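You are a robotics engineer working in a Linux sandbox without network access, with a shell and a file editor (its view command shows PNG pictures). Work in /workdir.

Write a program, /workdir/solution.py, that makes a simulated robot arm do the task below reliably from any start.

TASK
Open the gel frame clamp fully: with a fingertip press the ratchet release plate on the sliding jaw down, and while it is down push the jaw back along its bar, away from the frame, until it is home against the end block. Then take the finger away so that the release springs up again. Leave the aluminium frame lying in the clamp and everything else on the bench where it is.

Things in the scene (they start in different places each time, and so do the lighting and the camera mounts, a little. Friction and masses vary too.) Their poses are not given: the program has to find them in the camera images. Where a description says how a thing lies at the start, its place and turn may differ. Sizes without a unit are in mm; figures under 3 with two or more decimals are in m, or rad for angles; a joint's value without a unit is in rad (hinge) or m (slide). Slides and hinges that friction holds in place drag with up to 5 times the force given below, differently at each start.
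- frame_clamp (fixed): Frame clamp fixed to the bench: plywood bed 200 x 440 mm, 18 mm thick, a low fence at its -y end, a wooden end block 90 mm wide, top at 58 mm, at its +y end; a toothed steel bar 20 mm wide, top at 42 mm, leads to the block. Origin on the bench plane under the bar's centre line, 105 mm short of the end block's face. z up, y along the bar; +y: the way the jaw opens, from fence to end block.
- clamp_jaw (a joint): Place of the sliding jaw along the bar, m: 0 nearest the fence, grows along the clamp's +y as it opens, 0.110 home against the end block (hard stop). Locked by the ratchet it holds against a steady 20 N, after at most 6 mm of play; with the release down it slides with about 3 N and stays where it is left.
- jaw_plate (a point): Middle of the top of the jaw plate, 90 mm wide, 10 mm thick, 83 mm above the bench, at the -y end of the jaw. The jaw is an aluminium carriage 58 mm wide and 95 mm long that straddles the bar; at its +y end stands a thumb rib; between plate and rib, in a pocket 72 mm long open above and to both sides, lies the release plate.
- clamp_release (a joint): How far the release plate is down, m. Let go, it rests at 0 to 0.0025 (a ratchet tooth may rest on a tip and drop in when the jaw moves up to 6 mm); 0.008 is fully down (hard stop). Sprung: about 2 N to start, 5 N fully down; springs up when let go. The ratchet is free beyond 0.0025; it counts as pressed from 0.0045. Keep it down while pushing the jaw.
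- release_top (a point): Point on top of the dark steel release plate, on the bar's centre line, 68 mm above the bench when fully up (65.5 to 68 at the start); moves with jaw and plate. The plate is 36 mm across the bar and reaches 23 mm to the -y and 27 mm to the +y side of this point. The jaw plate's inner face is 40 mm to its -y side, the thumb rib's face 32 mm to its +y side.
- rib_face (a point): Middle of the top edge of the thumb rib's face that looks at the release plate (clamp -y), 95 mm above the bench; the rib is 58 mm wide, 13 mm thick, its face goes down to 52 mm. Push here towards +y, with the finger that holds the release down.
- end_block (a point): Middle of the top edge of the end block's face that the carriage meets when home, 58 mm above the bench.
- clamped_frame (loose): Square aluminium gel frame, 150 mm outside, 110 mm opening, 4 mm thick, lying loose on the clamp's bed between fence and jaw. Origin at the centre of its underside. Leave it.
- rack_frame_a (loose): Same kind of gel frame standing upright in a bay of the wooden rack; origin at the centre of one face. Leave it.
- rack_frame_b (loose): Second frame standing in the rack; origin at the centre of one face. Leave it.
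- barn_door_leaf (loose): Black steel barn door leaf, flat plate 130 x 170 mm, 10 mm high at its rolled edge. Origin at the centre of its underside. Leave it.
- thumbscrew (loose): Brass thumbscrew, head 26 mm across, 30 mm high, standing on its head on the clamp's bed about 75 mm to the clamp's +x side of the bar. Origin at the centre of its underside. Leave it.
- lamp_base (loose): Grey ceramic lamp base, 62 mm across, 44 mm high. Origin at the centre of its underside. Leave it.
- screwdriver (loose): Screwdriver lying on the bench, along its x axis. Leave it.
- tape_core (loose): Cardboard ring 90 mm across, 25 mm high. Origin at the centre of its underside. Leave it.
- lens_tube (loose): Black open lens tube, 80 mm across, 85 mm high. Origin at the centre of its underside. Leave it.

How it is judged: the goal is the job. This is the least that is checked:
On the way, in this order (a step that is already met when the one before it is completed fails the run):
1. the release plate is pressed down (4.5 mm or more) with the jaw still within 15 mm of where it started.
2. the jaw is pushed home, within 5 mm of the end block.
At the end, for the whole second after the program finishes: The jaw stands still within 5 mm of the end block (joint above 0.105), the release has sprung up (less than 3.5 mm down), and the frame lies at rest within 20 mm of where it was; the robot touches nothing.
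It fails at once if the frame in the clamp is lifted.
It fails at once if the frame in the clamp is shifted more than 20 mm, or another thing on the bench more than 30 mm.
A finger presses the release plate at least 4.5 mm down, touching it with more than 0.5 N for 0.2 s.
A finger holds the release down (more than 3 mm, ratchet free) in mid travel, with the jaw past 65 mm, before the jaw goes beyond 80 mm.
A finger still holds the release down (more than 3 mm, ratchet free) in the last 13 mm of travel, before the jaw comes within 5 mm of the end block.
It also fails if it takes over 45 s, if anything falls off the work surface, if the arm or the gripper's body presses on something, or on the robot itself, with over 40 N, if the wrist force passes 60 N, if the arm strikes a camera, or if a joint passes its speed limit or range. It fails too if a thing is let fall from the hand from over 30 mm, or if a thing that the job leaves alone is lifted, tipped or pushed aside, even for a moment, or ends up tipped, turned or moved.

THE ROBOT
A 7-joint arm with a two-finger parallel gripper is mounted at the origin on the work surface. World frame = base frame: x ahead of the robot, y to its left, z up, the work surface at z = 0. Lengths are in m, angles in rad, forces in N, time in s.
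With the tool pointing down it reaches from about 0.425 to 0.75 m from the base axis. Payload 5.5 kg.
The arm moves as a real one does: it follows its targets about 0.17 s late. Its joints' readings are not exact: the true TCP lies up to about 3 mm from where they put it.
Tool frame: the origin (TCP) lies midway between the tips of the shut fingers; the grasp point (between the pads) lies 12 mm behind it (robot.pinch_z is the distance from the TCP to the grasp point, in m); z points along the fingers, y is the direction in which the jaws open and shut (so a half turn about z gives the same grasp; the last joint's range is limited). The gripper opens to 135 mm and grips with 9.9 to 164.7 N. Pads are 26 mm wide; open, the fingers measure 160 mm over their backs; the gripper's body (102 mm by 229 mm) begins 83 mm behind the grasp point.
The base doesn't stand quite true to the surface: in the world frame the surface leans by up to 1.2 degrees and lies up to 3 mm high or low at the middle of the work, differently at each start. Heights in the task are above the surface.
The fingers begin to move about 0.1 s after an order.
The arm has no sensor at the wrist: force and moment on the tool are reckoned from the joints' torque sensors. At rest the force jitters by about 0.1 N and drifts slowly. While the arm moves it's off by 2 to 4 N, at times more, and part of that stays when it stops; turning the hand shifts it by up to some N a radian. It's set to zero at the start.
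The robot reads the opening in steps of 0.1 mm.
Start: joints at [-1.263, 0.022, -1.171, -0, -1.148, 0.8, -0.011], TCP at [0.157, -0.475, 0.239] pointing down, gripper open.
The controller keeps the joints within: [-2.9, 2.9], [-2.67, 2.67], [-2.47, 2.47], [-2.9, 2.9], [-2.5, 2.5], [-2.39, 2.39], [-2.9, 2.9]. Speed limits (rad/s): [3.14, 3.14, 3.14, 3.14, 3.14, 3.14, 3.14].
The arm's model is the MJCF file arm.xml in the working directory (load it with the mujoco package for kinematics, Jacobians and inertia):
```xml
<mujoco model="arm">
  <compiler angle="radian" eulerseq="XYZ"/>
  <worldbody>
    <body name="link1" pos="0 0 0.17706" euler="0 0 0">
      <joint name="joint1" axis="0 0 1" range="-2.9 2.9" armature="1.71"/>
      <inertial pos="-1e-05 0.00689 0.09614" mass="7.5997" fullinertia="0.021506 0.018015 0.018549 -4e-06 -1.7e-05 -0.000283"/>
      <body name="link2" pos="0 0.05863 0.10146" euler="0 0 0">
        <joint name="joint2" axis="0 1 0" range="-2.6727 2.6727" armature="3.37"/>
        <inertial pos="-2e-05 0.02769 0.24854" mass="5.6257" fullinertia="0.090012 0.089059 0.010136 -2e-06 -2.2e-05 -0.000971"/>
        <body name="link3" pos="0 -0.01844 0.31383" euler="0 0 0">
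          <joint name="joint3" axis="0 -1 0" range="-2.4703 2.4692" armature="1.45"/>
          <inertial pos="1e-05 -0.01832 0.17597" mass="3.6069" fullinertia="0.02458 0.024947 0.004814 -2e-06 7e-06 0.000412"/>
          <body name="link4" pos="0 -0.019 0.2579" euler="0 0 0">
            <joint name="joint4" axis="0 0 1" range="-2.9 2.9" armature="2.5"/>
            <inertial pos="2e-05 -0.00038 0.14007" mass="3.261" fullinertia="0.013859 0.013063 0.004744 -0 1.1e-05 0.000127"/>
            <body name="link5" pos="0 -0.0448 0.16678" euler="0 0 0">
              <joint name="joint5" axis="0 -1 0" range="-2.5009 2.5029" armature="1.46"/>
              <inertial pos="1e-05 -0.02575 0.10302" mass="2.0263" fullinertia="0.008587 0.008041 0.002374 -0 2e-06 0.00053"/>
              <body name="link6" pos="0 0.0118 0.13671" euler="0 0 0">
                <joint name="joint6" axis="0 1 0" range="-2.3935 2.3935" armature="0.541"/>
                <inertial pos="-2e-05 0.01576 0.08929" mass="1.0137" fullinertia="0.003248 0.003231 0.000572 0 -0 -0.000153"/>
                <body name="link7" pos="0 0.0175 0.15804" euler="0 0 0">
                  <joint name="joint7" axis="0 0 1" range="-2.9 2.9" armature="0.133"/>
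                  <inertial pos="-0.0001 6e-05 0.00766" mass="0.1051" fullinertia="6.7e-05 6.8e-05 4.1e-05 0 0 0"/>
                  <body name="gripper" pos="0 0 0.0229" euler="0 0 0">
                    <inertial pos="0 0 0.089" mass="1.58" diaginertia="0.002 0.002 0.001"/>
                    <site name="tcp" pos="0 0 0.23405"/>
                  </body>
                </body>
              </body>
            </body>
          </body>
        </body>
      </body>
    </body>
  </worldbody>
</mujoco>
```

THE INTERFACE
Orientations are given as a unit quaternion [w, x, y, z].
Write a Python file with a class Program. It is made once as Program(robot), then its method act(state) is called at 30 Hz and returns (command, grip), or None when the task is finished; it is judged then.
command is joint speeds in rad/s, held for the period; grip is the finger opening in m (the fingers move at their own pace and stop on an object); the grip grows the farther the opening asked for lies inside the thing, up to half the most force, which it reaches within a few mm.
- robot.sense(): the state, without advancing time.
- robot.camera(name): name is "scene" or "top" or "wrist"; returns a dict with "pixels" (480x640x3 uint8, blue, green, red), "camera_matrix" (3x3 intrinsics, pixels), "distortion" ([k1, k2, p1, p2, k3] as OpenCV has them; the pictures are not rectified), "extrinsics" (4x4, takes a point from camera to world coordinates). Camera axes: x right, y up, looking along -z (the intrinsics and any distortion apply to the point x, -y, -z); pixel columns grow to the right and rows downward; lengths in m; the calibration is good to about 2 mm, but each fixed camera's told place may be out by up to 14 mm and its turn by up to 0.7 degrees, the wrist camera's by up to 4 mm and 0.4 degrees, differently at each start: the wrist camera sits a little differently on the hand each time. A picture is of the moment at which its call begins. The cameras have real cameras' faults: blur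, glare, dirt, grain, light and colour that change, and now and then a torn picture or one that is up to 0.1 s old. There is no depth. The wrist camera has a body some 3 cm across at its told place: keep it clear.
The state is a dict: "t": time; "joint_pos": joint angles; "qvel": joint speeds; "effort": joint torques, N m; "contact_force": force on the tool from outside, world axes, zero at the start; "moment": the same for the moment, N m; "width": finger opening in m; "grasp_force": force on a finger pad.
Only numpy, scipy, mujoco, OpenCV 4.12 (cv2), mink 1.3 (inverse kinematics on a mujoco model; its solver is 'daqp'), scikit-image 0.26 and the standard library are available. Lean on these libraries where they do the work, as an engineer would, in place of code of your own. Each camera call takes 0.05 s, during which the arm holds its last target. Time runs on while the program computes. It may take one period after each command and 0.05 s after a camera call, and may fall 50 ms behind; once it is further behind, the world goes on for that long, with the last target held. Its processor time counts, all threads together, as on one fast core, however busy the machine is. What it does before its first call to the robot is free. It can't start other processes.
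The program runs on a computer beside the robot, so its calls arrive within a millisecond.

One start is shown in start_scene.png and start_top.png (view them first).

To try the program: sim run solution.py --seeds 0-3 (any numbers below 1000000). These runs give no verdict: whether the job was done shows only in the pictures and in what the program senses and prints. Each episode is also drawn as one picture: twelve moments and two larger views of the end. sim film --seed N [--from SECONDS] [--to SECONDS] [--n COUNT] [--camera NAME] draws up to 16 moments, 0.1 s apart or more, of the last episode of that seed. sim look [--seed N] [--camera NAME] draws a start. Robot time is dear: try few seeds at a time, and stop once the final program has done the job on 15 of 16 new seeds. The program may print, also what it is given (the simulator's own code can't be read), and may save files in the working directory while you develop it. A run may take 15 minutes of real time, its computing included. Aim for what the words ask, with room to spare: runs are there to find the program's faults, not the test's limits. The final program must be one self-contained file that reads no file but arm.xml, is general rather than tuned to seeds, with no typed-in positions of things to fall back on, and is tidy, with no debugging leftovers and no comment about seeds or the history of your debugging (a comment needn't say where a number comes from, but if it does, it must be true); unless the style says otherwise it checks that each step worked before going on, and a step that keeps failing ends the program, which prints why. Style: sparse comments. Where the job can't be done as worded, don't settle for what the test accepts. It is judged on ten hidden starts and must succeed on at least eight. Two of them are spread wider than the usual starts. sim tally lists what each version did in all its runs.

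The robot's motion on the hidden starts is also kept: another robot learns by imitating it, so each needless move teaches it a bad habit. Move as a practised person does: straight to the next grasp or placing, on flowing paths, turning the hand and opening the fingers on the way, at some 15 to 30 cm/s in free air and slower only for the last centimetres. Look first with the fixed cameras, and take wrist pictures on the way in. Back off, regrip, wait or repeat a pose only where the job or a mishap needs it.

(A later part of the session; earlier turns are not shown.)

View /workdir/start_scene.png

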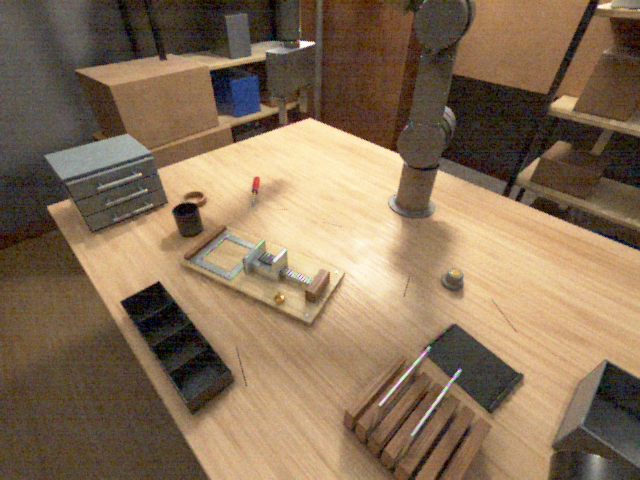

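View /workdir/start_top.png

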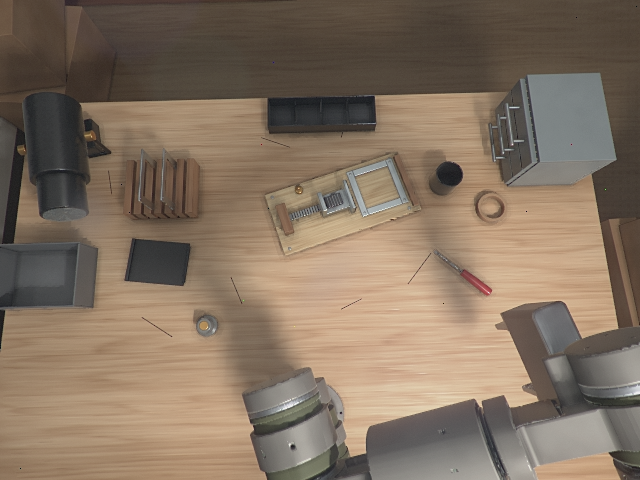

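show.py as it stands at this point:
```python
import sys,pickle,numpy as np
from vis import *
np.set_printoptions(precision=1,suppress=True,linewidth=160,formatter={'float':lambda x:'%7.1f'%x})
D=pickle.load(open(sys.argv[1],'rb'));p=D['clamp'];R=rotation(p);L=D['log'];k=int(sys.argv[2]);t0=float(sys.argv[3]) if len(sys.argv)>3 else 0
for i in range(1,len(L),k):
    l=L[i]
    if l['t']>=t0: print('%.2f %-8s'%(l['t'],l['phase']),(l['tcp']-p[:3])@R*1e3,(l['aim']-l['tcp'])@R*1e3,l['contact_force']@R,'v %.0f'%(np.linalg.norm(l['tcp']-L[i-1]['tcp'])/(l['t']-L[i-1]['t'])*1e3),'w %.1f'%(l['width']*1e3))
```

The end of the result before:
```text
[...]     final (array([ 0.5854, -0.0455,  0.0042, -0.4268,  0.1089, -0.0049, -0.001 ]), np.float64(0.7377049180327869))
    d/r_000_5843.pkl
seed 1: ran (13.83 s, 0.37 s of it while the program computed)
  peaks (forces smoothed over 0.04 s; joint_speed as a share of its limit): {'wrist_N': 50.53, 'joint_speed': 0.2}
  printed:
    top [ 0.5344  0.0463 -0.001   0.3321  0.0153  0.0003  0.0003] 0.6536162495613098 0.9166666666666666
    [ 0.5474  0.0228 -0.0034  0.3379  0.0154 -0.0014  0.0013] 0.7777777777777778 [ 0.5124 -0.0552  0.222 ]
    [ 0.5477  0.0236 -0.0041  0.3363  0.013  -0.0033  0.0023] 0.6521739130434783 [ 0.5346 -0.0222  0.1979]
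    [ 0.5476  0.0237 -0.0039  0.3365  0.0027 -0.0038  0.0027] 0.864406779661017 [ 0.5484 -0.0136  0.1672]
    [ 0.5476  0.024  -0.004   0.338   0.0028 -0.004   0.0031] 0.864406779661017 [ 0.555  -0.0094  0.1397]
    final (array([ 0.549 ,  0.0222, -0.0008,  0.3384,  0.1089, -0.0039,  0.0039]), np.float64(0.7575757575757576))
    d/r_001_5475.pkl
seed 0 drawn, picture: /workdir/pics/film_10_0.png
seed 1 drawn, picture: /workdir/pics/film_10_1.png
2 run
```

```bash
cd /workdir; python show.py d/r_000_5843.pkl 2; python show.py d/r_001_5475.pkl 2 4.5
```

View /workdir/pics/film_10_1.png

```text
0.44 approach [ -211.3  -568.4   232.7] [    1.6     2.1     0.0] [   -0.1    -0.3     0.1] v 0 w 135.2
0.51 approach [ -211.3  -568.4   232.7] [    5.3     7.1     0.0] [    0.0    -0.2    -0.0] v 0 w 135.2
0.57 approach [ -210.7  -567.9   232.8] [   10.5    14.5     0.0] [   -1.6     0.1    -3.0] v 22 w 128.3
0.64 approach [ -208.1  -565.4   233.8] [   15.6    22.9    -0.8] [   -1.7    -2.0     0.5] v 68 w 116.5
0.71 approach [ -203.8  -560.0   234.3] [   20.8    31.3    -1.0] [   -2.6    -2.8    -0.4] v 118 w 103.4
0.78 approach [ -198.0  -551.2   234.3] [   25.6    38.7    -0.6] [   -3.9    -2.3    -1.3] v 170 w 90.0
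0.84 approach [ -190.0  -540.1   234.5] [   28.0    44.0    -0.2] [   -1.8    -3.1    -1.5] v 215 w 76.6
0.91 approach [ -180.8  -526.8   234.8] [   28.8    47.2     0.1] [   -2.2    -3.0    -0.8] v 252 w 63.1
0.97 approach [ -171.0  -511.9   235.2] [   28.6    49.1     0.3] [   -2.0    -1.2     0.1] v 271 w 49.7
1.04 approach [ -161.0  -496.2   235.8] [   28.0    50.3     0.6] [   -3.1    -1.9    -0.7] v 281 w 36.2
1.11 approach [ -151.1  -480.0   236.4] [   27.2    51.1     0.7] [   -2.0    -1.1    -2.5] v 286 w 22.8
1.18 approach [ -141.5  -463.4   237.1] [   26.3    51.7     0.9] [   -1.6    -1.4    -0.9] v 289 w 9.3
1.24 approach [ -132.0  -446.7   237.8] [   25.2    52.4     1.0] [   -3.2    -1.6     0.0] v 289 w 2.3
1.31 approach [ -122.8  -429.7   238.2] [   24.2    52.9     1.4] [   -3.2    -1.4    -0.9] v 290 w 0.5
1.38 approach [ -114.1  -412.4   238.3] [   23.4    53.3     2.1] [   -2.5    -2.6    -2.0] v 290 w 0.4
1.44 approach [ -106.1  -394.9   238.3] [   22.9    53.5     2.8] [   -1.0    -1.7    -0.1] v 289 w 0.4
1.51 approach [  -98.4  -377.2   239.0] [   22.5    53.7     2.8] [   -2.4    -2.2    -1.4] v 290 w 0.4
1.57 approach [  -90.3  -359.6   240.8] [   21.5    54.1     1.5] [   -3.1    -2.1     0.5] v 292 w 0.4
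1.64 approach [  -83.1  -341.8   241.9] [   21.1    54.4     0.9] [   -1.5    -1.6    -0.4] v 288 w 0.4
1.71 approach [  -76.5  -323.7   242.5] [   21.0    54.5     0.5] [   -3.3    -2.5    -1.0] v 289 w 0.4
1.77 approach [  -69.4  -305.8   243.2] [   20.0    54.9    -0.0] [   -3.4    -2.8    -0.2] v 290 w 0.4
1.84 approach [  -62.6  -287.8   243.6] [   19.2    55.3    -0.7] [   -4.9    -3.4    -1.1] v 289 w 0.4
1.91 approach [  -56.1  -269.6   243.9] [   18.4    55.6    -1.4] [   -4.0    -2.8    -1.5] v 289 w 0.4
1.98 approach [  -49.9  -251.4   244.0] [   17.6    55.9    -2.3] [   -3.7    -2.5    -0.3] v 289 w 0.4
2.04 approach [  -44.0  -233.0   243.8] [   16.7    56.2    -3.4] [   -4.2    -2.8    -1.3] v 289 w 0.4
2.11 approach [  -38.3  -214.6   243.3] [   15.9    56.4    -4.7] [   -4.2    -2.4    -1.6] v 289 w 0.4
2.17 approach [  -32.9  -196.1   242.5] [   15.1    56.5    -6.4] [   -4.9    -3.6    -0.9] v 290 w 0.4
2.24 approach [  -27.8  -177.6   241.2] [   14.1    56.4    -8.3] [   -4.3    -3.5    -0.0] v 289 w 0.4
2.31 approach [  -22.9  -159.0   239.3] [   13.0    55.4   -10.6] [   -2.8    -3.7     0.2] v 289 w 0.4
2.38 approach [  -18.4  -140.6   236.8] [   11.8    53.6   -13.0] [   -6.5    -3.8    -0.1] v 286 w 0.4
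2.44 approach [  -14.2  -122.7   233.5] [   10.5    51.1   -15.8] [   -4.5    -3.5    -0.9] v 278 w 0.4
2.51 approach [  -10.5  -105.4   229.4] [    9.3    48.0   -18.8] [   -4.5    -4.9     0.7] v 270 w 0.4
2.58 approach [   -7.7   -89.1   224.3] [    8.5    44.5   -22.0] [   -4.6    -5.0     1.0] v 256 w 0.4
2.64 approach [   -6.3   -74.1   218.3] [    8.1    40.0   -24.9] [   -3.8    -3.4     1.2] v 239 w 0.4
2.76 approach [   -4.7   -52.9   207.3] [    6.0    26.2   -23.3] [   -4.8    -3.2    -0.7] v 177 w 0.4
2.83 approach [   -1.2   -43.4   202.6] [    1.8    22.5   -28.6] [   -5.4    -5.0     2.0] v 167 w 0.4
2.94 approach [    2.1   -29.7   190.0] [   -1.9    13.4   -26.3] [   -3.9    -2.5     1.4] v 164 w 0.4
3.01 approach [    1.7   -24.8   182.1] [   -1.6    12.0   -28.8] [   -5.9    -4.4     0.2] v 136 w 0.4
3.08 approach [    1.3   -20.5   173.6] [   -1.4    10.3   -30.4] [   -4.9    -3.6     0.9] v 147 w 0.4
3.19 approach [    0.9   -14.6   158.1] [   -0.9     6.3   -24.5] [   -4.8    -3.7     0.6] v 124 w 0.4
3.26 approach [    0.6   -12.3   150.6] [   -0.6     5.3   -26.0] [   -5.5    -2.6     1.2] v 118 w 0.4
3.33 approach [    0.7   -10.3   142.4] [   -0.6     4.1   -26.2] [   -5.0    -3.5     1.0] v 129 w 0.4
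3.44 approach [    0.5    -7.8   128.5] [   -0.5     2.2   -19.9] [   -6.0    -3.7     1.2] v 103 w 0.4
3.51 approach [    0.5    -6.9   122.3] [   -0.5     1.8   -20.5] [   -5.2    -2.4     0.7] v 94 w 0.4
3.58 approach [    0.6    -6.2   115.8] [   -0.6     1.2   -20.1] [   -5.9    -3.0     0.4] v 101 w 0.4
3.64 approach [    0.7    -5.7   109.0] [   -0.6     0.8   -18.6] [   -4.8    -3.2    -0.2] v 101 w 0.4
3.71 approach [    0.6    -5.3   102.5] [   -0.6     0.5   -16.7] [   -4.4    -3.2     0.7] v 96 w 0.4
3.77 approach [    0.6    -5.1    96.6] [   -0.6     0.3   -14.5] [   -4.4    -4.4     1.1] v 86 w 0.4
3.84 approach [    0.5    -4.9    91.4] [   -0.5     0.2   -12.3] [   -6.0    -3.9     0.7] v 75 w 0.4
3.91 approach [    0.5    -4.8    87.0] [   -0.5     0.1   -10.0] [   -5.1    -2.5     0.3] v 64 w 0.4
3.98 approach [    0.5    -4.8    83.3] [   -0.5     0.0    -7.3] [   -5.0    -3.0     0.2] v 52 w 0.4
4.04 press    [    0.5    -4.7    80.5] [   -0.5    -0.0    -5.3] [   -5.7    -2.4     0.5] v 40 w 0.4
4.11 press    [    0.5    -4.7    78.5] [   -0.5    -0.0    -4.1] [   -4.8    -3.1     0.9] v 27 w 0.4
4.17 press    [    0.5    -4.7    77.1] [   -0.5    -0.1    -3.5] [   -5.3    -2.3     0.6] v 19 w 0.4
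4.24 press    [    0.6    -4.7    76.1] [   -0.6    -0.1    -3.3] [   -4.0    -3.2     1.3] v 15 w 0.4
4.31 press    [    0.6    -4.6    75.2] [   -0.6    -0.1    -3.2] [   -4.1    -3.0    -0.8] v 14 w 0.4
4.38 press    [    0.6    -4.6    74.3] [   -0.6    -0.1    -3.1] [   -5.5    -3.7    -0.4] v 13 w 0.4
4.44 press    [    0.6    -4.6    73.5] [   -0.6    -0.1    -3.1] [   -4.8    -3.4    -0.1] v 13 w 0.4
4.51 press    [    0.6    -4.6    72.6] [   -0.6    -0.1    -3.0] [   -4.7    -3.9     1.5] v 12 w 0.4
4.58 press    [    0.6    -4.6    71.8] [   -0.6    -0.1    -3.0] [   -5.0    -3.3     0.8] v 12 w 0.4
4.64 press    [    0.5    -4.6    71.0] [   -0.5    -0.1    -3.0] [   -5.8    -4.2     0.8] v 12 w 0.4
4.71 press    [    0.5    -4.6    70.2] [   -0.5    -0.1    -3.0] [   -5.3    -3.0     1.9] v 12 w 0.4
4.78 press    [    0.5    -4.6    69.4] [   -0.5    -0.1    -3.0] [   -4.9    -3.8     0.7] v 12 w 0.4
4.84 press    [    0.5    -4.6    68.6] [   -0.5    -0.1    -3.0] [   -5.2    -3.3     1.1] v 12 w 0.4
4.91 press    [    0.5    -4.6    67.8] [   -0.5    -0.1    -3.0] [   -5.4    -3.3     0.3] v 12 w 0.4
4.97 press    [    0.5    -4.6    67.1] [   -0.5    -0.1    -3.1] [   -6.4    -3.3     1.3] v 10 w 0.4
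5.04 press    [    0.5    -4.6    66.3] [   -0.5    -0.1    -3.1] [   -5.4    -3.1     3.4] v 12 w 0.4
5.11 press    [    0.5    -4.6    65.5] [   -0.5    -0.1    -3.1] [   -6.4    -3.4     3.3] v 12 w 0.4
5.17 press    [    0.5    -4.6    64.7] [   -0.5    -0.1    -3.1] [   -6.8    -4.1     4.6] v 12 w 0.4
5.24 press    [    0.5    -4.6    63.9] [   -0.5    -0.1    -3.1] [   -6.2    -2.8     4.1] v 12 w 0.4
5.31 press    [    0.5    -4.6    63.1] [   -0.5    -0.1    -3.1] [   -5.3    -2.0     3.5] v 12 w 0.4
5.38 press    [    0.5    -4.6    62.3] [   -0.5    -0.1    -3.1] [   -6.7    -1.7     4.8] v 12 w 0.4
5.44 press    [    0.5    -4.6    61.5] [   -0.5    -0.1    -3.1] [   -5.7    -3.3     5.1] v 12 w 0.4
5.51 press    [    0.5    -4.6    60.7] [   -0.5    -0.1    -3.1] [   -5.9    -2.3     4.2] v 12 w 0.4
5.58 press    [    0.5    -4.6    59.9] [   -0.5    -0.1    -3.1] [   -6.1    -1.7     4.8] v 12 w 0.4
5.64 hold     [    0.6    -4.5    59.5] [   -0.6    -0.1    -2.7] [   -9.5    -1.9    16.3] v 2 w 0.4
5.71 hold     [    0.6    -4.5    59.4] [   -0.6    -0.2    -2.6] [   -9.7    -2.2    21.5] v 1 w 0.4
5.78 hold     [    0.6    -4.5    59.4] [   -0.6    -0.2    -2.6] [  -10.5    -2.1    24.5] v 1 w 0.4
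5.84 hold     [    0.6    -4.5    59.4] [   -0.7    -0.2    -2.5] [  -10.6    -2.0    25.6] v 0 w 0.4
5.91 hold     [    0.6    -4.5    59.3] [   -0.7    -0.2    -2.5] [  -10.9    -1.9    26.1] v 0 w 0.4
5.97 hold     [    0.7    -4.5    59.3] [   -0.7    -0.2    -2.5] [  -10.9    -2.0    26.5] v 0 w 0.4
6.04 hold     [    0.7    -4.5    59.3] [   -0.7    -0.2    -2.5] [  -10.9    -2.0    26.6] v 0 w 0.4
6.11 hold     [    0.7    -4.5    59.3] [   -0.7    -0.2    -2.5] [  -11.0    -2.0    26.6] v 0 w 0.4
6.17 hold     [    0.7    -4.5    59.3] [   -0.7    -0.2    -2.5] [  -10.9    -1.9    26.5] v 0 w 0.4
6.24 hold     [    0.7    -4.5    59.3] [   -0.7    -0.2    -2.5] [  -11.0    -1.8    26.4] v 0 w 0.4
6.31 push     [    0.7    -4.5    59.3] [   -0.7     0.8    -2.1] [  -11.0    -2.0    26.4] v 0 w 0.4
6.38 push     [    0.6    -4.4    59.3] [   -0.6     3.1    -1.7] [   -9.9    -3.1    26.3] v 2 w 0.4
6.44 push     [    0.5    -4.2    59.3] [   -0.5     6.2    -1.3] [   -7.5   -11.4    25.6] v 5 w 0.4
6.51 push     [    0.5    -3.3    59.1] [   -0.5     8.6    -0.5] [   -7.9   -14.2    42.9] v 19 w 0.4
6.58 push     [    0.6    -1.2    59.1] [   -0.6     9.8     0.2] [  -10.3   -13.4    47.2] v 36 w 0.4
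6.64 push     [    0.7     1.6    59.1] [   -0.7    10.4     0.8] [  -11.8   -14.1    44.7] v 44 w 0.4
6.71 push     [    0.8     4.7    59.2] [   -0.8    10.6     1.4] [  -12.8   -13.3    41.9] v 48 w 0.4
6.78 push     [    0.8     8.0    59.3] [   -0.8    10.6     2.0] [  -13.6   -14.8    38.1] v 49 w 0.4
6.84 push     [    0.8    11.3    59.4] [   -0.8    10.7     2.4] [  -11.5   -14.4    31.0] v 49 w 0.4
6.91 push     [    0.8    14.6    59.6] [   -0.8    10.7     2.8] [  -10.1   -14.2    29.1] v 49 w 0.4
6.97 push     [    0.7    17.8    59.7] [   -0.7    10.8     3.1] [   -9.5   -14.0    23.6] v 49 w 0.4
7.04 push     [    0.7    21.1    59.8] [   -0.7    10.9     3.2] [   -7.4   -14.9    19.8] v 49 w 0.4
7.11 push     [    0.7    24.4    59.8] [   -0.8    10.9     3.3] [   -7.5   -14.0    17.2] v 49 w 0.4
7.17 push     [    0.8    27.7    59.9] [   -0.8    11.0     3.4] [   -5.8   -13.6    14.8] v 49 w 0.4
7.24 push     [    0.8    31.0    60.0] [   -0.8    11.0     3.4] [   -4.0   -13.4    11.8] v 49 w 0.4
7.31 push     [    0.8    34.3    60.0] [   -0.8    11.0     3.3] [   -4.3   -15.4    11.9] v 50 w 0.4
7.38 push     [    0.8    37.6    60.1] [   -0.8    11.0     3.3] [   -4.8   -14.2    12.9] v 50 w 0.4
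7.44 push     [    0.8    40.9    60.1] [   -0.8    11.0     3.3] [   -3.7   -15.1    11.2] v 50 w 0.4
7.51 push     [    0.9    44.3    60.2] [   -0.9    11.0     3.3] [   -4.7   -12.4    12.6] v 50 w 0.4
7.58 push     [    0.9    47.6    60.2] [   -0.9    10.7     3.3] [   -4.5   -13.6    11.7] v 50 w 0.4
7.64 push     [    0.9    50.9    60.3] [   -0.9     9.8     3.2] [   -4.0   -13.2    11.9] v 49 w 0.4
7.71 push     [    0.9    54.1    60.3] [   -0.9     8.6     3.2] [   -4.5   -13.5    11.4] v 46 w 0.4
7.78 push     [    1.0    56.9    60.3] [   -1.0     7.4     3.2] [   -4.5   -12.3    12.2] v 41 w 0.4
7.84 push     [    1.0    59.3    60.4] [   -1.0     6.2     3.2] [   -4.0   -13.9    13.2] v 34 w 0.4
7.91 push     [    1.0    61.3    60.4] [   -1.0     5.3     3.2] [   -3.3   -13.1    12.2] v 29 w 0.4
7.97 push     [    1.0    62.9    60.4] [   -1.0     4.5     3.2] [   -4.1   -14.8    12.3] v 24 w 0.4
8.04 push     [    1.0    64.3    60.5] [   -1.0     3.9     3.3] [   -3.6   -12.6    12.3] v 19 w 0.4
8.11 push     [    1.0    65.4    60.5] [   -1.0     3.6     3.3] [   -3.1   -14.4    11.8] v 15 w 0.4
8.18 push     [    0.9    66.1    60.5] [   -0.9     3.7     3.3] [   -3.5   -16.0    12.0] v 11 w 0.4
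8.24 push     [    0.8    66.8    60.5] [   -0.8     3.8     3.4] [   -4.3   -17.4    12.9] v 11 w 0.4
8.31 push     [    0.8    67.6    60.5] [   -0.8     3.8     3.4] [   -5.0   -16.9    13.4] v 12 w 0.4
8.38 push     [    0.7    68.4    60.5] [   -0.7     3.8     3.5] [   -4.4   -17.2    12.2] v 12 w 0.4
8.44 push     [    0.7    69.2    60.5] [   -0.7     3.8     3.5] [   -4.8   -16.3    12.1] v 12 w 0.4
8.51 push     [    0.6    70.0    60.5] [   -0.6     3.8     3.5] [   -3.8   -14.5    11.4] v 12 w 0.4
8.57 push     [    0.6    70.8    60.5] [   -0.6     3.8     3.5] [   -4.5   -15.3    11.1] v 12 w 0.4
8.64 push     [    0.6    71.6    60.5] [   -0.6     3.8     3.5] [   -4.9   -15.6    11.3] v 12 w 0.4
8.71 push     [    0.5    72.4    60.5] [   -0.5     3.8     3.5] [   -4.7   -15.5    11.1] v 12 w 0.4
8.78 push     [    0.5    73.2    60.5] [   -0.5     3.8     3.5] [   -3.9   -15.2    10.8] v 12 w 0.4
8.84 push     [    0.5    74.0    60.5] [   -0.5     3.8     3.5] [   -4.8   -15.1    11.4] v 12 w 0.4
8.91 push     [    0.5    74.8    60.5] [   -0.5     3.8     3.5] [   -4.4   -15.6    11.4] v 12 w 0.4
8.97 push     [    0.5    75.6    60.6] [   -0.5     3.8     3.5] [   -4.2   -17.1    11.8] v 12 w 0.4
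9.04 push     [    0.4    76.4    60.6] [   -0.4     3.8     3.5] [   -5.3   -17.1    10.9] v 12 w 0.4
9.11 push     [    0.4    77.2    60.6] [   -0.4     3.8     3.5] [   -5.1   -16.9    10.6] v 12 w 0.4
9.18 push     [    0.4    77.9    60.6] [   -0.4     3.9     3.5] [   -4.4   -18.0    12.0] v 11 w 0.4
9.24 hold2    [    0.4    78.0    60.5] [   -0.4     4.2     3.5] [   -2.4   -25.1    13.4] v 1 w 0.4
9.31 hold2    [    0.4    78.0    60.6] [   -0.4     4.2     3.5] [   -2.9   -25.6    14.4] v 0 w 0.4
9.38 hold2    [    0.3    78.0    60.6] [   -0.4     4.2     3.5] [   -2.7   -26.0    14.4] v 0 w 0.4
9.44 hold2    [    0.3    78.0    60.6] [   -0.3     4.2     3.5] [   -3.3   -26.9    14.5] v 0 w 0.4
9.51 hold2    [    0.3    78.0    60.6] [   -0.3     4.2     3.5] [   -2.8   -27.2    14.2] v 0 w 0.4
9.57 hold2    [    0.3    78.0    60.6] [   -0.3     4.2     3.5] [   -3.1   -27.4    14.3] v 0 w 0.4
9.64 hold2    [    0.3    78.0    60.6] [   -0.3     4.2     3.5] [   -2.9   -27.6    14.3] v 0 w 0.4
9.71 hold2    [    0.3    78.0    60.6] [   -0.3     4.2     3.5] [   -3.0   -27.7    14.3] v 0 w 0.4
9.78 lift     [    0.3    78.0    60.6] [   -0.3     2.9     3.9] [   -3.1   -27.8    14.5] v 0 w 0.4
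9.84 lift     [    0.3    78.0    60.6] [   -0.3     1.5     5.5] [   -2.9   -27.8    14.5] v 0 w 0.4
9.91 lift     [    0.3    78.0    60.6] [   -0.3     0.2     8.5] [   -3.0   -27.9    14.5] v 0 w 0.4
9.97 lift     [    0.3    78.0    60.6] [   -0.3    -1.2    12.9] [   -3.0   -27.9    14.6] v 0 w 0.4
10.04 lift     [    0.2    78.0    60.7] [   -0.2    -1.2    18.4] [    1.4   -24.0    -3.4] v 3 w 0.4
10.11 lift     [    0.1    78.0    61.5] [   -0.0    -1.2    24.2] [   -0.2   -18.3    -7.8] v 19 w 0.4
10.18 lift     [   -0.1    78.0    64.3] [    0.1    -1.2    28.2] [   -1.0   -15.4    -8.5] v 48 w 0.4
10.24 lift     [   -0.2    78.0    68.9] [    0.2    -1.3    30.2] [   -5.2    -6.3    -6.1] v 77 w 0.4
10.31 lift     [    0.1    78.2    75.2] [   -0.1    -1.5    30.5] [   -5.1    -5.6    -4.2] v 101 w 0.4
10.38 lift     [    0.4    78.3    83.8] [   -0.3    -1.6    28.7] [   -5.6    -1.6    -3.3] v 136 w 0.4
10.44 lift     [    0.6    78.4    93.2] [   -0.6    -1.7    25.9] [   -6.0    -2.5    -2.4] v 140 w 0.4
10.51 lift     [    0.7    78.4   102.1] [   -0.7    -1.8    23.6] [   -5.9    -2.9    -1.6] v 132 w 0.4
10.57 lift     [    0.7    78.4   110.4] [   -0.7    -1.8    22.0] [   -5.2    -3.1    -2.1] v 122 w 0.4
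10.64 lift     [    0.8    78.0   118.1] [   -0.7    -1.4    20.9] [   -3.6    -3.9    -2.3] v 115 w 0.4
10.71 lift     [    0.9    77.5   125.5] [   -0.9    -0.9    20.2] [   -5.8    -3.9    -0.9] v 110 w 0.4
10.78 lift     [    1.0    77.0   132.6] [   -0.9    -0.5    19.5] [   -5.8    -3.3    -1.4] v 106 w 0.4
10.84 lift     [    1.0    76.7   139.6] [   -1.0    -0.1    17.5] [   -5.6    -2.3    -1.4] v 103 w 0.4
10.91 lift     [    1.1    76.4   146.2] [   -1.0     0.1    14.6] [   -4.5    -2.5    -2.9] v 97 w 0.4
10.97 lift     [    1.1    76.2   152.0] [   -1.0     0.3    11.1] [   -4.5    -3.1    -2.4] v 84 w 0.4
11.04 lift     [    0.9    76.3   156.8] [   -0.9     0.2     7.3] [   -4.9    -4.0    -1.4] v 67 w 0.4
11.11 lift     [    0.7    76.7   160.3] [   -0.6    -0.2     3.8] [   -5.6    -4.5    -2.9] v 48 w 0.4
11.18 lift     [    0.6    76.7   162.5] [   -0.5    -0.2     1.6] [   -5.3    -3.9    -2.5] v 29 w 0.4
11.24 lift     [    0.5    76.7   163.6] [   -0.5    -0.2     0.5] [   -5.7    -4.2    -3.3] v 14 w 0.4
11.31 lift     [    0.4    76.7   164.2] [   -0.4    -0.1    -0.1] [   -6.2    -3.9    -3.2] v 7 w 0.4
4.52 press    [    0.6   -37.3    73.5] [   -0.5     0.2    -3.1] [    3.3     5.9     0.7] v 13 w 0.4
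4.58 press    [    0.5   -37.3    72.6] [   -0.5     0.3    -3.0] [    3.5     6.8     1.3] v 12 w 0.4
4.65 press    [    0.5   -37.3    71.8] [   -0.5     0.3    -3.0] [    2.8     6.2     2.0] v 12 w 0.4
4.72 press    [    0.5   -37.3    71.0] [   -0.5     0.3    -3.0] [    3.5     7.4     1.3] v 12 w 0.4
4.78 press    [    0.5   -37.3    70.2] [   -0.5     0.3    -3.0] [    3.5     7.3     3.7] v 10 w 0.4
4.85 press    [    0.5   -37.3    69.5] [   -0.5     0.3    -3.1] [    3.9     5.9     5.3] v 11 w 0.4
4.92 press    [    0.5   -37.3    68.7] [   -0.5     0.3    -3.1] [    2.7     6.1     4.4] v 12 w 0.4
4.98 press    [    0.5   -37.3    67.9] [   -0.5     0.3    -3.1] [    2.3     5.1     4.6] v 12 w 0.4
5.05 press    [    0.5   -37.3    67.1] [   -0.5     0.3    -3.1] [    3.0     6.7     5.3] v 12 w 0.4
5.12 press    [    0.5   -37.3    66.3] [   -0.5     0.3    -3.1] [    3.6     7.2     6.2] v 12 w 0.4
5.18 press    [    0.5   -37.3    65.5] [   -0.4     0.3    -3.1] [    3.0     7.5     6.7] v 12 w 0.4
5.25 press    [    0.5   -37.3    64.7] [   -0.4     0.3    -3.1] [    3.3     8.0     6.2] v 12 w 0.4
5.32 press    [    0.5   -37.3    63.8] [   -0.4     0.3    -3.0] [    3.3     7.8     6.9] v 12 w 0.4
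5.38 press    [    0.5   -37.3    63.0] [   -0.4     0.3    -3.0] [    2.6     6.9     6.8] v 12 w 0.4
5.45 hold     [    0.5   -37.3    62.5] [   -0.4     0.3    -2.9] [   -0.3     6.1    17.8] v 5 w 0.4
5.52 hold     [    0.5   -37.3    62.4] [   -0.5     0.3    -2.8] [   -0.9     6.5    23.7] v 2 w 0.4
5.58 hold     [    0.5   -37.3    62.3] [   -0.5     0.3    -2.7] [   -2.1     6.8    27.8] v 1 w 0.4
5.65 hold     [    0.5   -37.3    62.3] [   -0.5     0.3    -2.7] [   -2.8     7.1    29.3] v 0 w 0.4
5.72 hold     [    0.5   -37.3    62.3] [   -0.5     0.3    -2.7] [   -2.9     7.2    30.4] v 0 w 0.4
5.78 hold     [    0.5   -37.3    62.3] [   -0.5     0.3    -2.7] [   -3.0     7.0    30.9] v 0 w 0.4
5.85 hold     [    0.5   -37.3    62.3] [   -0.5     0.3    -2.7] [   -3.1     7.1    31.1] v 0 w 0.4
5.92 hold     [    0.5   -37.3    62.3] [   -0.5     0.3    -2.7] [   -3.3     7.0    31.2] v 0 w 0.4
5.98 hold     [    0.5   -37.3    62.3] [   -0.5     0.3    -2.7] [   -3.4     7.2    31.3] v 0 w 0.4
6.05 hold     [    0.5   -37.3    62.3] [   -0.5     0.3    -2.7] [   -3.2     7.3    31.3] v 0 w 0.4
6.12 push     [    0.5   -37.3    62.3] [   -0.5     0.6    -2.4] [   -3.3     7.2    31.3] v 0 w 0.4
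6.18 push     [    0.5   -37.3    62.3] [   -0.5     2.3    -1.9] [   -3.3     7.2    31.3] v 0 w 0.4
6.25 push     [    0.5   -37.3    62.3] [   -0.5     5.3    -1.3] [   -3.4     7.3    31.4] v 0 w 0.4
6.32 push     [    0.5   -37.3    62.2] [   -0.5     8.6    -0.7] [   -2.8     7.2    35.4] v 3 w 0.4
6.38 push     [    0.6   -37.1    62.0] [   -0.6    11.8     0.2] [   -5.7     1.2    47.0] v 7 w 0.4
6.45 push     [    0.7   -35.9    62.0] [   -0.7    13.9     0.9] [   -7.8    -1.1    52.1] v 24 w 0.4
6.52 push     [    0.8   -33.6    62.1] [   -0.8    14.9     1.5] [   -9.0    -2.6    46.9] v 38 w 0.4
6.58 push     [    0.9   -30.7    62.1] [   -0.9    15.4     2.1] [   -9.4    -2.2    42.0] v 44 w 0.4
6.65 push     [    0.7   -27.4    62.3] [   -0.7    15.4     2.6] [   -4.1    -1.0    34.6] v 50 w 0.4
6.72 push     [    0.8   -24.1    62.4] [   -0.7    15.4     3.0] [   -5.4    -2.4    29.2] v 50 w 0.4
6.78 push     [    0.8   -20.7    62.5] [   -0.7    15.4     3.3] [   -3.2    -1.7    25.1] v 51 w 0.4
6.85 push     [    0.8   -17.3    62.6] [   -0.7    15.3     3.5] [   -2.8    -1.0    19.9] v 51 w 0.4
6.92 push     [    0.8   -13.9    62.6] [   -0.7    15.2     3.6] [   -1.5    -2.2    17.0] v 51 w 0.4
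6.98 push     [    0.8   -10.6    62.7] [   -0.8    15.2     3.7] [   -0.5    -2.4    15.5] v 51 w 0.4
7.05 push     [    0.8    -7.2    62.7] [   -0.8    15.1     3.7] [   -0.2    -3.3    11.9] v 51 w 0.4
7.12 push     [    0.8    -3.8    62.8] [   -0.8    15.1     3.7] [   -1.7    -1.7    12.6] v 50 w 0.4
7.18 push     [    0.8    -0.5    62.8] [   -0.8    15.1     3.6] [   -1.3    -1.5    10.7] v 50 w 0.4
7.25 push     [    0.9     2.9    62.9] [   -0.8    15.0     3.6] [   -1.8    -1.4    10.7] v 50 w 0.4
7.32 push     [    0.9     6.3    62.9] [   -0.9    15.0     3.6] [   -1.0    -1.9    12.4] v 50 w 0.4
7.38 push     [    0.9     9.6    62.9] [   -0.9    15.0     3.6] [   -0.9    -3.3    11.4] v 50 w 0.4
7.45 push     [    0.9    13.0    62.9] [   -0.9    15.0     3.6] [   -1.5    -0.7    10.7] v 50 w 0.4
7.52 push     [    0.9    16.3    62.9] [   -0.9    15.0     3.6] [   -1.0    -1.7    13.0] v 50 w 0.4
7.58 push     [    1.0    19.7    63.0] [   -0.9    15.0     3.6] [    0.1    -2.1    11.4] v 50 w 0.4
7.65 push     [    1.0    23.0    63.0] [   -1.0    14.9     3.5] [   -0.0    -3.5    11.5] v 50 w 0.4
7.72 push     [    1.0    26.4    63.0] [   -1.0    14.9     3.6] [   -0.1    -2.0    12.7] v 50 w 0.4
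7.78 push     [    1.0    29.7    63.0] [   -1.0    14.9     3.6] [   -0.3    -2.6    12.2] v 50 w 0.4
7.85 push     [    1.1    33.1    63.1] [   -1.0    14.9     3.6] [   -0.1    -1.7    11.6] v 50 w 0.4
7.92 push     [    1.1    36.4    63.1] [   -1.1    14.9     3.5] [   -1.3    -2.8    11.2] v 50 w 0.4
7.98 push     [    1.1    39.8    63.1] [   -1.1    14.9     3.6] [    1.0    -3.0    12.8] v 50 w 0.4
8.05 push     [    1.1    43.1    63.2] [   -1.1    14.6     3.6] [   -1.3    -1.5    11.8] v 50 w 0.4
8.12 push     [    1.2    46.4    63.2] [   -1.1    13.8     3.6] [   -0.6    -1.9    12.1] v 50 w 0.4
8.18 push     [    1.2    49.6    63.2] [   -1.2    12.6     3.6] [   -0.0    -2.6    11.9] v 47 w 0.4
8.25 push     [    1.2    52.5    63.2] [   -1.2    11.4     3.5] [   -1.1    -0.3    11.2] v 42 w 0.4
8.32 push     [    1.2    55.0    63.2] [   -1.2    10.3     3.5] [    0.2    -3.0    11.2] v 36 w 0.4
8.38 push     [    1.2    57.1    63.3] [   -1.2     9.3     3.5] [    0.2    -1.0    11.7] v 30 w 0.4
8.45 push     [    1.6    58.6    63.3] [   -1.6     8.7     3.4] [    1.0    -3.7     8.8] v 23 w 0.4
8.52 push     [    2.0    59.9    63.3] [   -1.9     8.2     3.4] [    1.1    -3.5     9.8] v 19 w 0.4
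8.58 push     [    2.2    61.0    63.3] [   -2.2     7.9     3.3] [    1.4    -4.1     9.2] v 16 w 0.4
8.65 push     [    2.3    61.9    63.3] [   -2.3     7.7     3.3] [    1.6    -4.0     9.5] v 14 w 0.4
8.72 push     [    2.5    62.8    63.3] [   -2.4     7.6     3.3] [    1.6    -3.8     9.4] v 13 w 0.4
8.78 push     [    2.6    63.6    63.3] [   -2.6     7.6     3.2] [    2.9    -2.9     9.5] v 12 w 0.4
8.85 push     [    2.7    64.4    63.3] [   -2.7     7.6     3.2] [    2.1    -4.0    10.9] v 12 w 0.4
8.92 push     [    2.8    65.2    63.3] [   -2.8     7.7     3.2] [    1.2    -4.2    10.5] v 12 w 0.4
8.98 push     [    2.9    66.0    63.3] [   -2.9     7.7     3.2] [    2.2    -3.9     9.3] v 12 w 0.4
9.05 push     [    3.0    66.8    63.3] [   -2.9     7.7     3.1] [    3.2    -4.9     9.8] v 12 w 0.4
9.12 push     [    3.1    67.5    63.3] [   -3.0     7.7     3.1] [    1.9    -6.4    10.4] v 12 w 0.4
9.18 push     [    3.1    68.3    63.3] [   -3.0     7.7     3.1] [    4.1    -5.9    10.8] v 12 w 0.4
9.25 push     [    3.1    69.1    63.3] [   -3.1     7.7     3.1] [    3.8    -4.9    10.7] v 12 w 0.4
9.32 push     [    3.1    69.9    63.3] [   -3.1     7.7     3.1] [    3.6    -3.6    10.7] v 12 w 0.4
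9.38 push     [    3.1    70.7    63.3] [   -3.1     7.7     3.1] [    3.1    -4.7    10.2] v 12 w 0.4
9.45 push     [    3.1    71.5    63.3] [   -3.1     7.7     3.0] [    3.7    -6.1    10.5] v 12 w 0.4
9.52 push     [    3.2    72.3    63.3] [   -3.1     7.7     3.0] [    4.1    -5.4    11.2] v 12 w 0.4
9.58 push     [    3.2    73.1    63.3] [   -3.2     7.7     3.0] [    3.7    -4.4    11.3] v 12 w 0.4
9.65 push     [    3.2    73.9    63.3] [   -3.2     7.7     3.1] [    4.2    -5.5    12.1] v 12 w 0.4
9.72 push     [    3.2    74.7    63.3] [   -3.2     7.7     3.1] [    4.1    -4.5    11.7] v 12 w 0.4
9.78 push     [    3.2    75.5    63.3] [   -3.2     7.7     3.1] [    2.1    -5.1    11.3] v 12 w 0.4
9.85 push     [    3.2    76.3    63.4] [   -3.2     7.7     3.1] [    2.5    -5.2    10.6] v 12 w 0.4
9.92 push     [    3.2    77.2    63.4] [   -3.2     7.7     3.0] [    2.5    -4.6     9.9] v 12 w 0.4
9.98 push     [    3.3    78.0    63.4] [   -3.2     7.7     3.0] [    2.7    -5.6     9.0] v 12 w 0.4
10.05 push     [    3.3    78.8    63.4] [   -3.2     7.7     3.0] [    4.3    -5.8    10.8] v 12 w 0.4
10.12 push     [    3.3    79.1    63.3] [   -3.3     8.2     3.0] [    3.0   -14.0    10.7] v 1 w 0.4
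10.18 push     [    3.3    79.1    63.4] [   -3.3     9.0     3.0] [    3.9   -16.0    10.7] v 0 w 0.4
10.25 push     [    3.3    79.1    63.4] [   -3.3     9.7     2.9] [    3.3   -19.2     9.8] v 0 w 0.4
10.32 push     [    3.3    79.1    63.4] [   -3.3    10.5     2.9] [    3.1   -22.1     9.9] v 0 w 0.4
10.38 hold2    [    3.3    79.1    63.4] [   -3.3    10.9     2.9] [    2.8   -25.1    10.1] v 0 w 0.4
10.45 hold2    [    3.3    79.2    63.4] [   -3.3    10.9     2.9] [    3.0   -27.6    10.3] v 0 w 0.4
10.52 hold2    [    3.3    79.2    63.4] [   -3.3    10.9     2.8] [    3.3   -28.6    10.5] v 0 w 0.4
10.58 hold2    [    3.3    79.2    63.4] [   -3.3    10.9     2.8] [    3.2   -29.2    10.0] v 0 w 0.4
10.65 hold2    [    3.3    79.2    63.4] [   -3.3    10.9     2.8] [    3.2   -29.5    10.0] v 0 w 0.4
10.72 hold2    [    3.3    79.2    63.4] [   -3.3    10.9     2.8] [    3.1   -29.8     9.9] v 0 w 0.4
10.78 hold2    [    3.3    79.2    63.4] [   -3.3    10.9     2.8] [    3.4   -29.8     9.9] v 0 w 0.4
10.85 hold2    [    3.3    79.2    63.4] [   -3.3    10.9     2.8] [    3.3   -29.8     9.9] v 0 w 0.4
10.92 lift     [    3.3    79.2    63.4] [   -3.3     9.6     3.2] [    3.4   -29.9     9.8] v 0 w 0.4
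10.98 lift     [    3.3    79.2    63.4] [   -3.3     8.2     4.8] [    3.4   -29.9    10.0] v 0 w 0.4
11.05 lift     [    3.3    79.2    63.4] [   -3.3     6.9     7.8] [    3.5   -29.8     9.9] v 0 w 0.4
11.12 lift     [    3.3    79.2    63.4] [   -3.3     5.5    12.2] [    6.1   -30.3     9.1] v 1 w 0.4
11.18 lift     [    3.2    79.2    63.5] [   -3.2     5.5    17.8] [   10.1   -30.9    -0.6] v 2 w 0.4
11.25 lift     [    3.1    79.1    64.0] [   -3.2     5.5    23.9] [    9.9   -24.1   -20.4] v 13 w 0.4
11.32 lift     [    2.9    79.1    66.7] [   -3.0     5.5    27.9] [    9.6   -16.7   -18.4] v 52 w 0.4
11.38 lift     [    2.3    79.3    71.7] [   -2.3     5.3    29.5] [    8.3   -11.9   -17.9] v 81 w 0.4
11.45 lift     [    1.4    79.4    77.6] [   -1.5     5.1    30.3] [    5.7    -9.1   -14.6] v 92 w 0.4
11.52 lift     [    1.1    79.6    84.3] [   -1.2     5.0    30.3] [    4.2    -1.5    -9.3] v 102 w 0.4
11.58 lift     [    1.1    79.7    91.4] [   -1.2     4.9    29.9] [    4.9     6.3    -2.5] v 108 w 0.4
11.65 lift     [    1.0    79.8    99.3] [   -1.2     4.7    28.7] [    4.2     4.8    -2.4] v 124 w 0.4
11.72 lift     [    0.7    80.7   108.1] [   -0.8     3.8    26.5] [    4.1     6.9    -1.7] v 135 w 0.4
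11.78 lift     [    0.7    81.4   116.9] [   -0.8     3.0    24.3] [    2.8     5.6    -0.9] v 131 w 0.4
11.85 lift     [    0.8    81.8   125.3] [   -1.0     2.7    22.6] [    3.7     5.9    -0.8] v 124 w 0.4
11.92 lift     [    0.8    81.9   133.2] [   -1.0     2.5    21.0] [    3.9     6.4    -1.9] v 116 w 0.4
11.98 lift     [    0.7    82.3   140.7] [   -1.0     2.1    18.6] [    2.9     6.1    -1.7] v 111 w 0.4
12.05 lift     [    0.7    82.8   147.6] [   -0.9     1.6    15.3] [    3.5     5.9    -0.2] v 102 w 0.4
12.12 lift     [    0.7    83.2   153.7] [   -0.9     1.1    11.5] [    4.6     6.5    -1.3] v 87 w 0.4
12.18 lift     [    0.6    83.5   158.6] [   -0.8     0.8     7.6] [    3.4     6.2    -1.7] v 69 w 0.4
12.25 lift     [    0.5    83.8   162.2] [   -0.8     0.6     4.0] [    3.6     5.7    -0.8] v 49 w 0.4
12.32 lift     [    0.5    83.9   164.5] [   -0.7     0.4     1.8] [    3.5     5.6    -1.0] v 29 w 0.4
12.38 lift     [    0.4    84.1   165.7] [   -0.6     0.3     0.6] [    3.5     5.9    -1.9] v 15 w 0.4
12.45 lift     [    0.3    84.1   166.2] [   -0.5     0.2     0.0] [    3.0     6.2    -0.4] v 7 w 0.4
```

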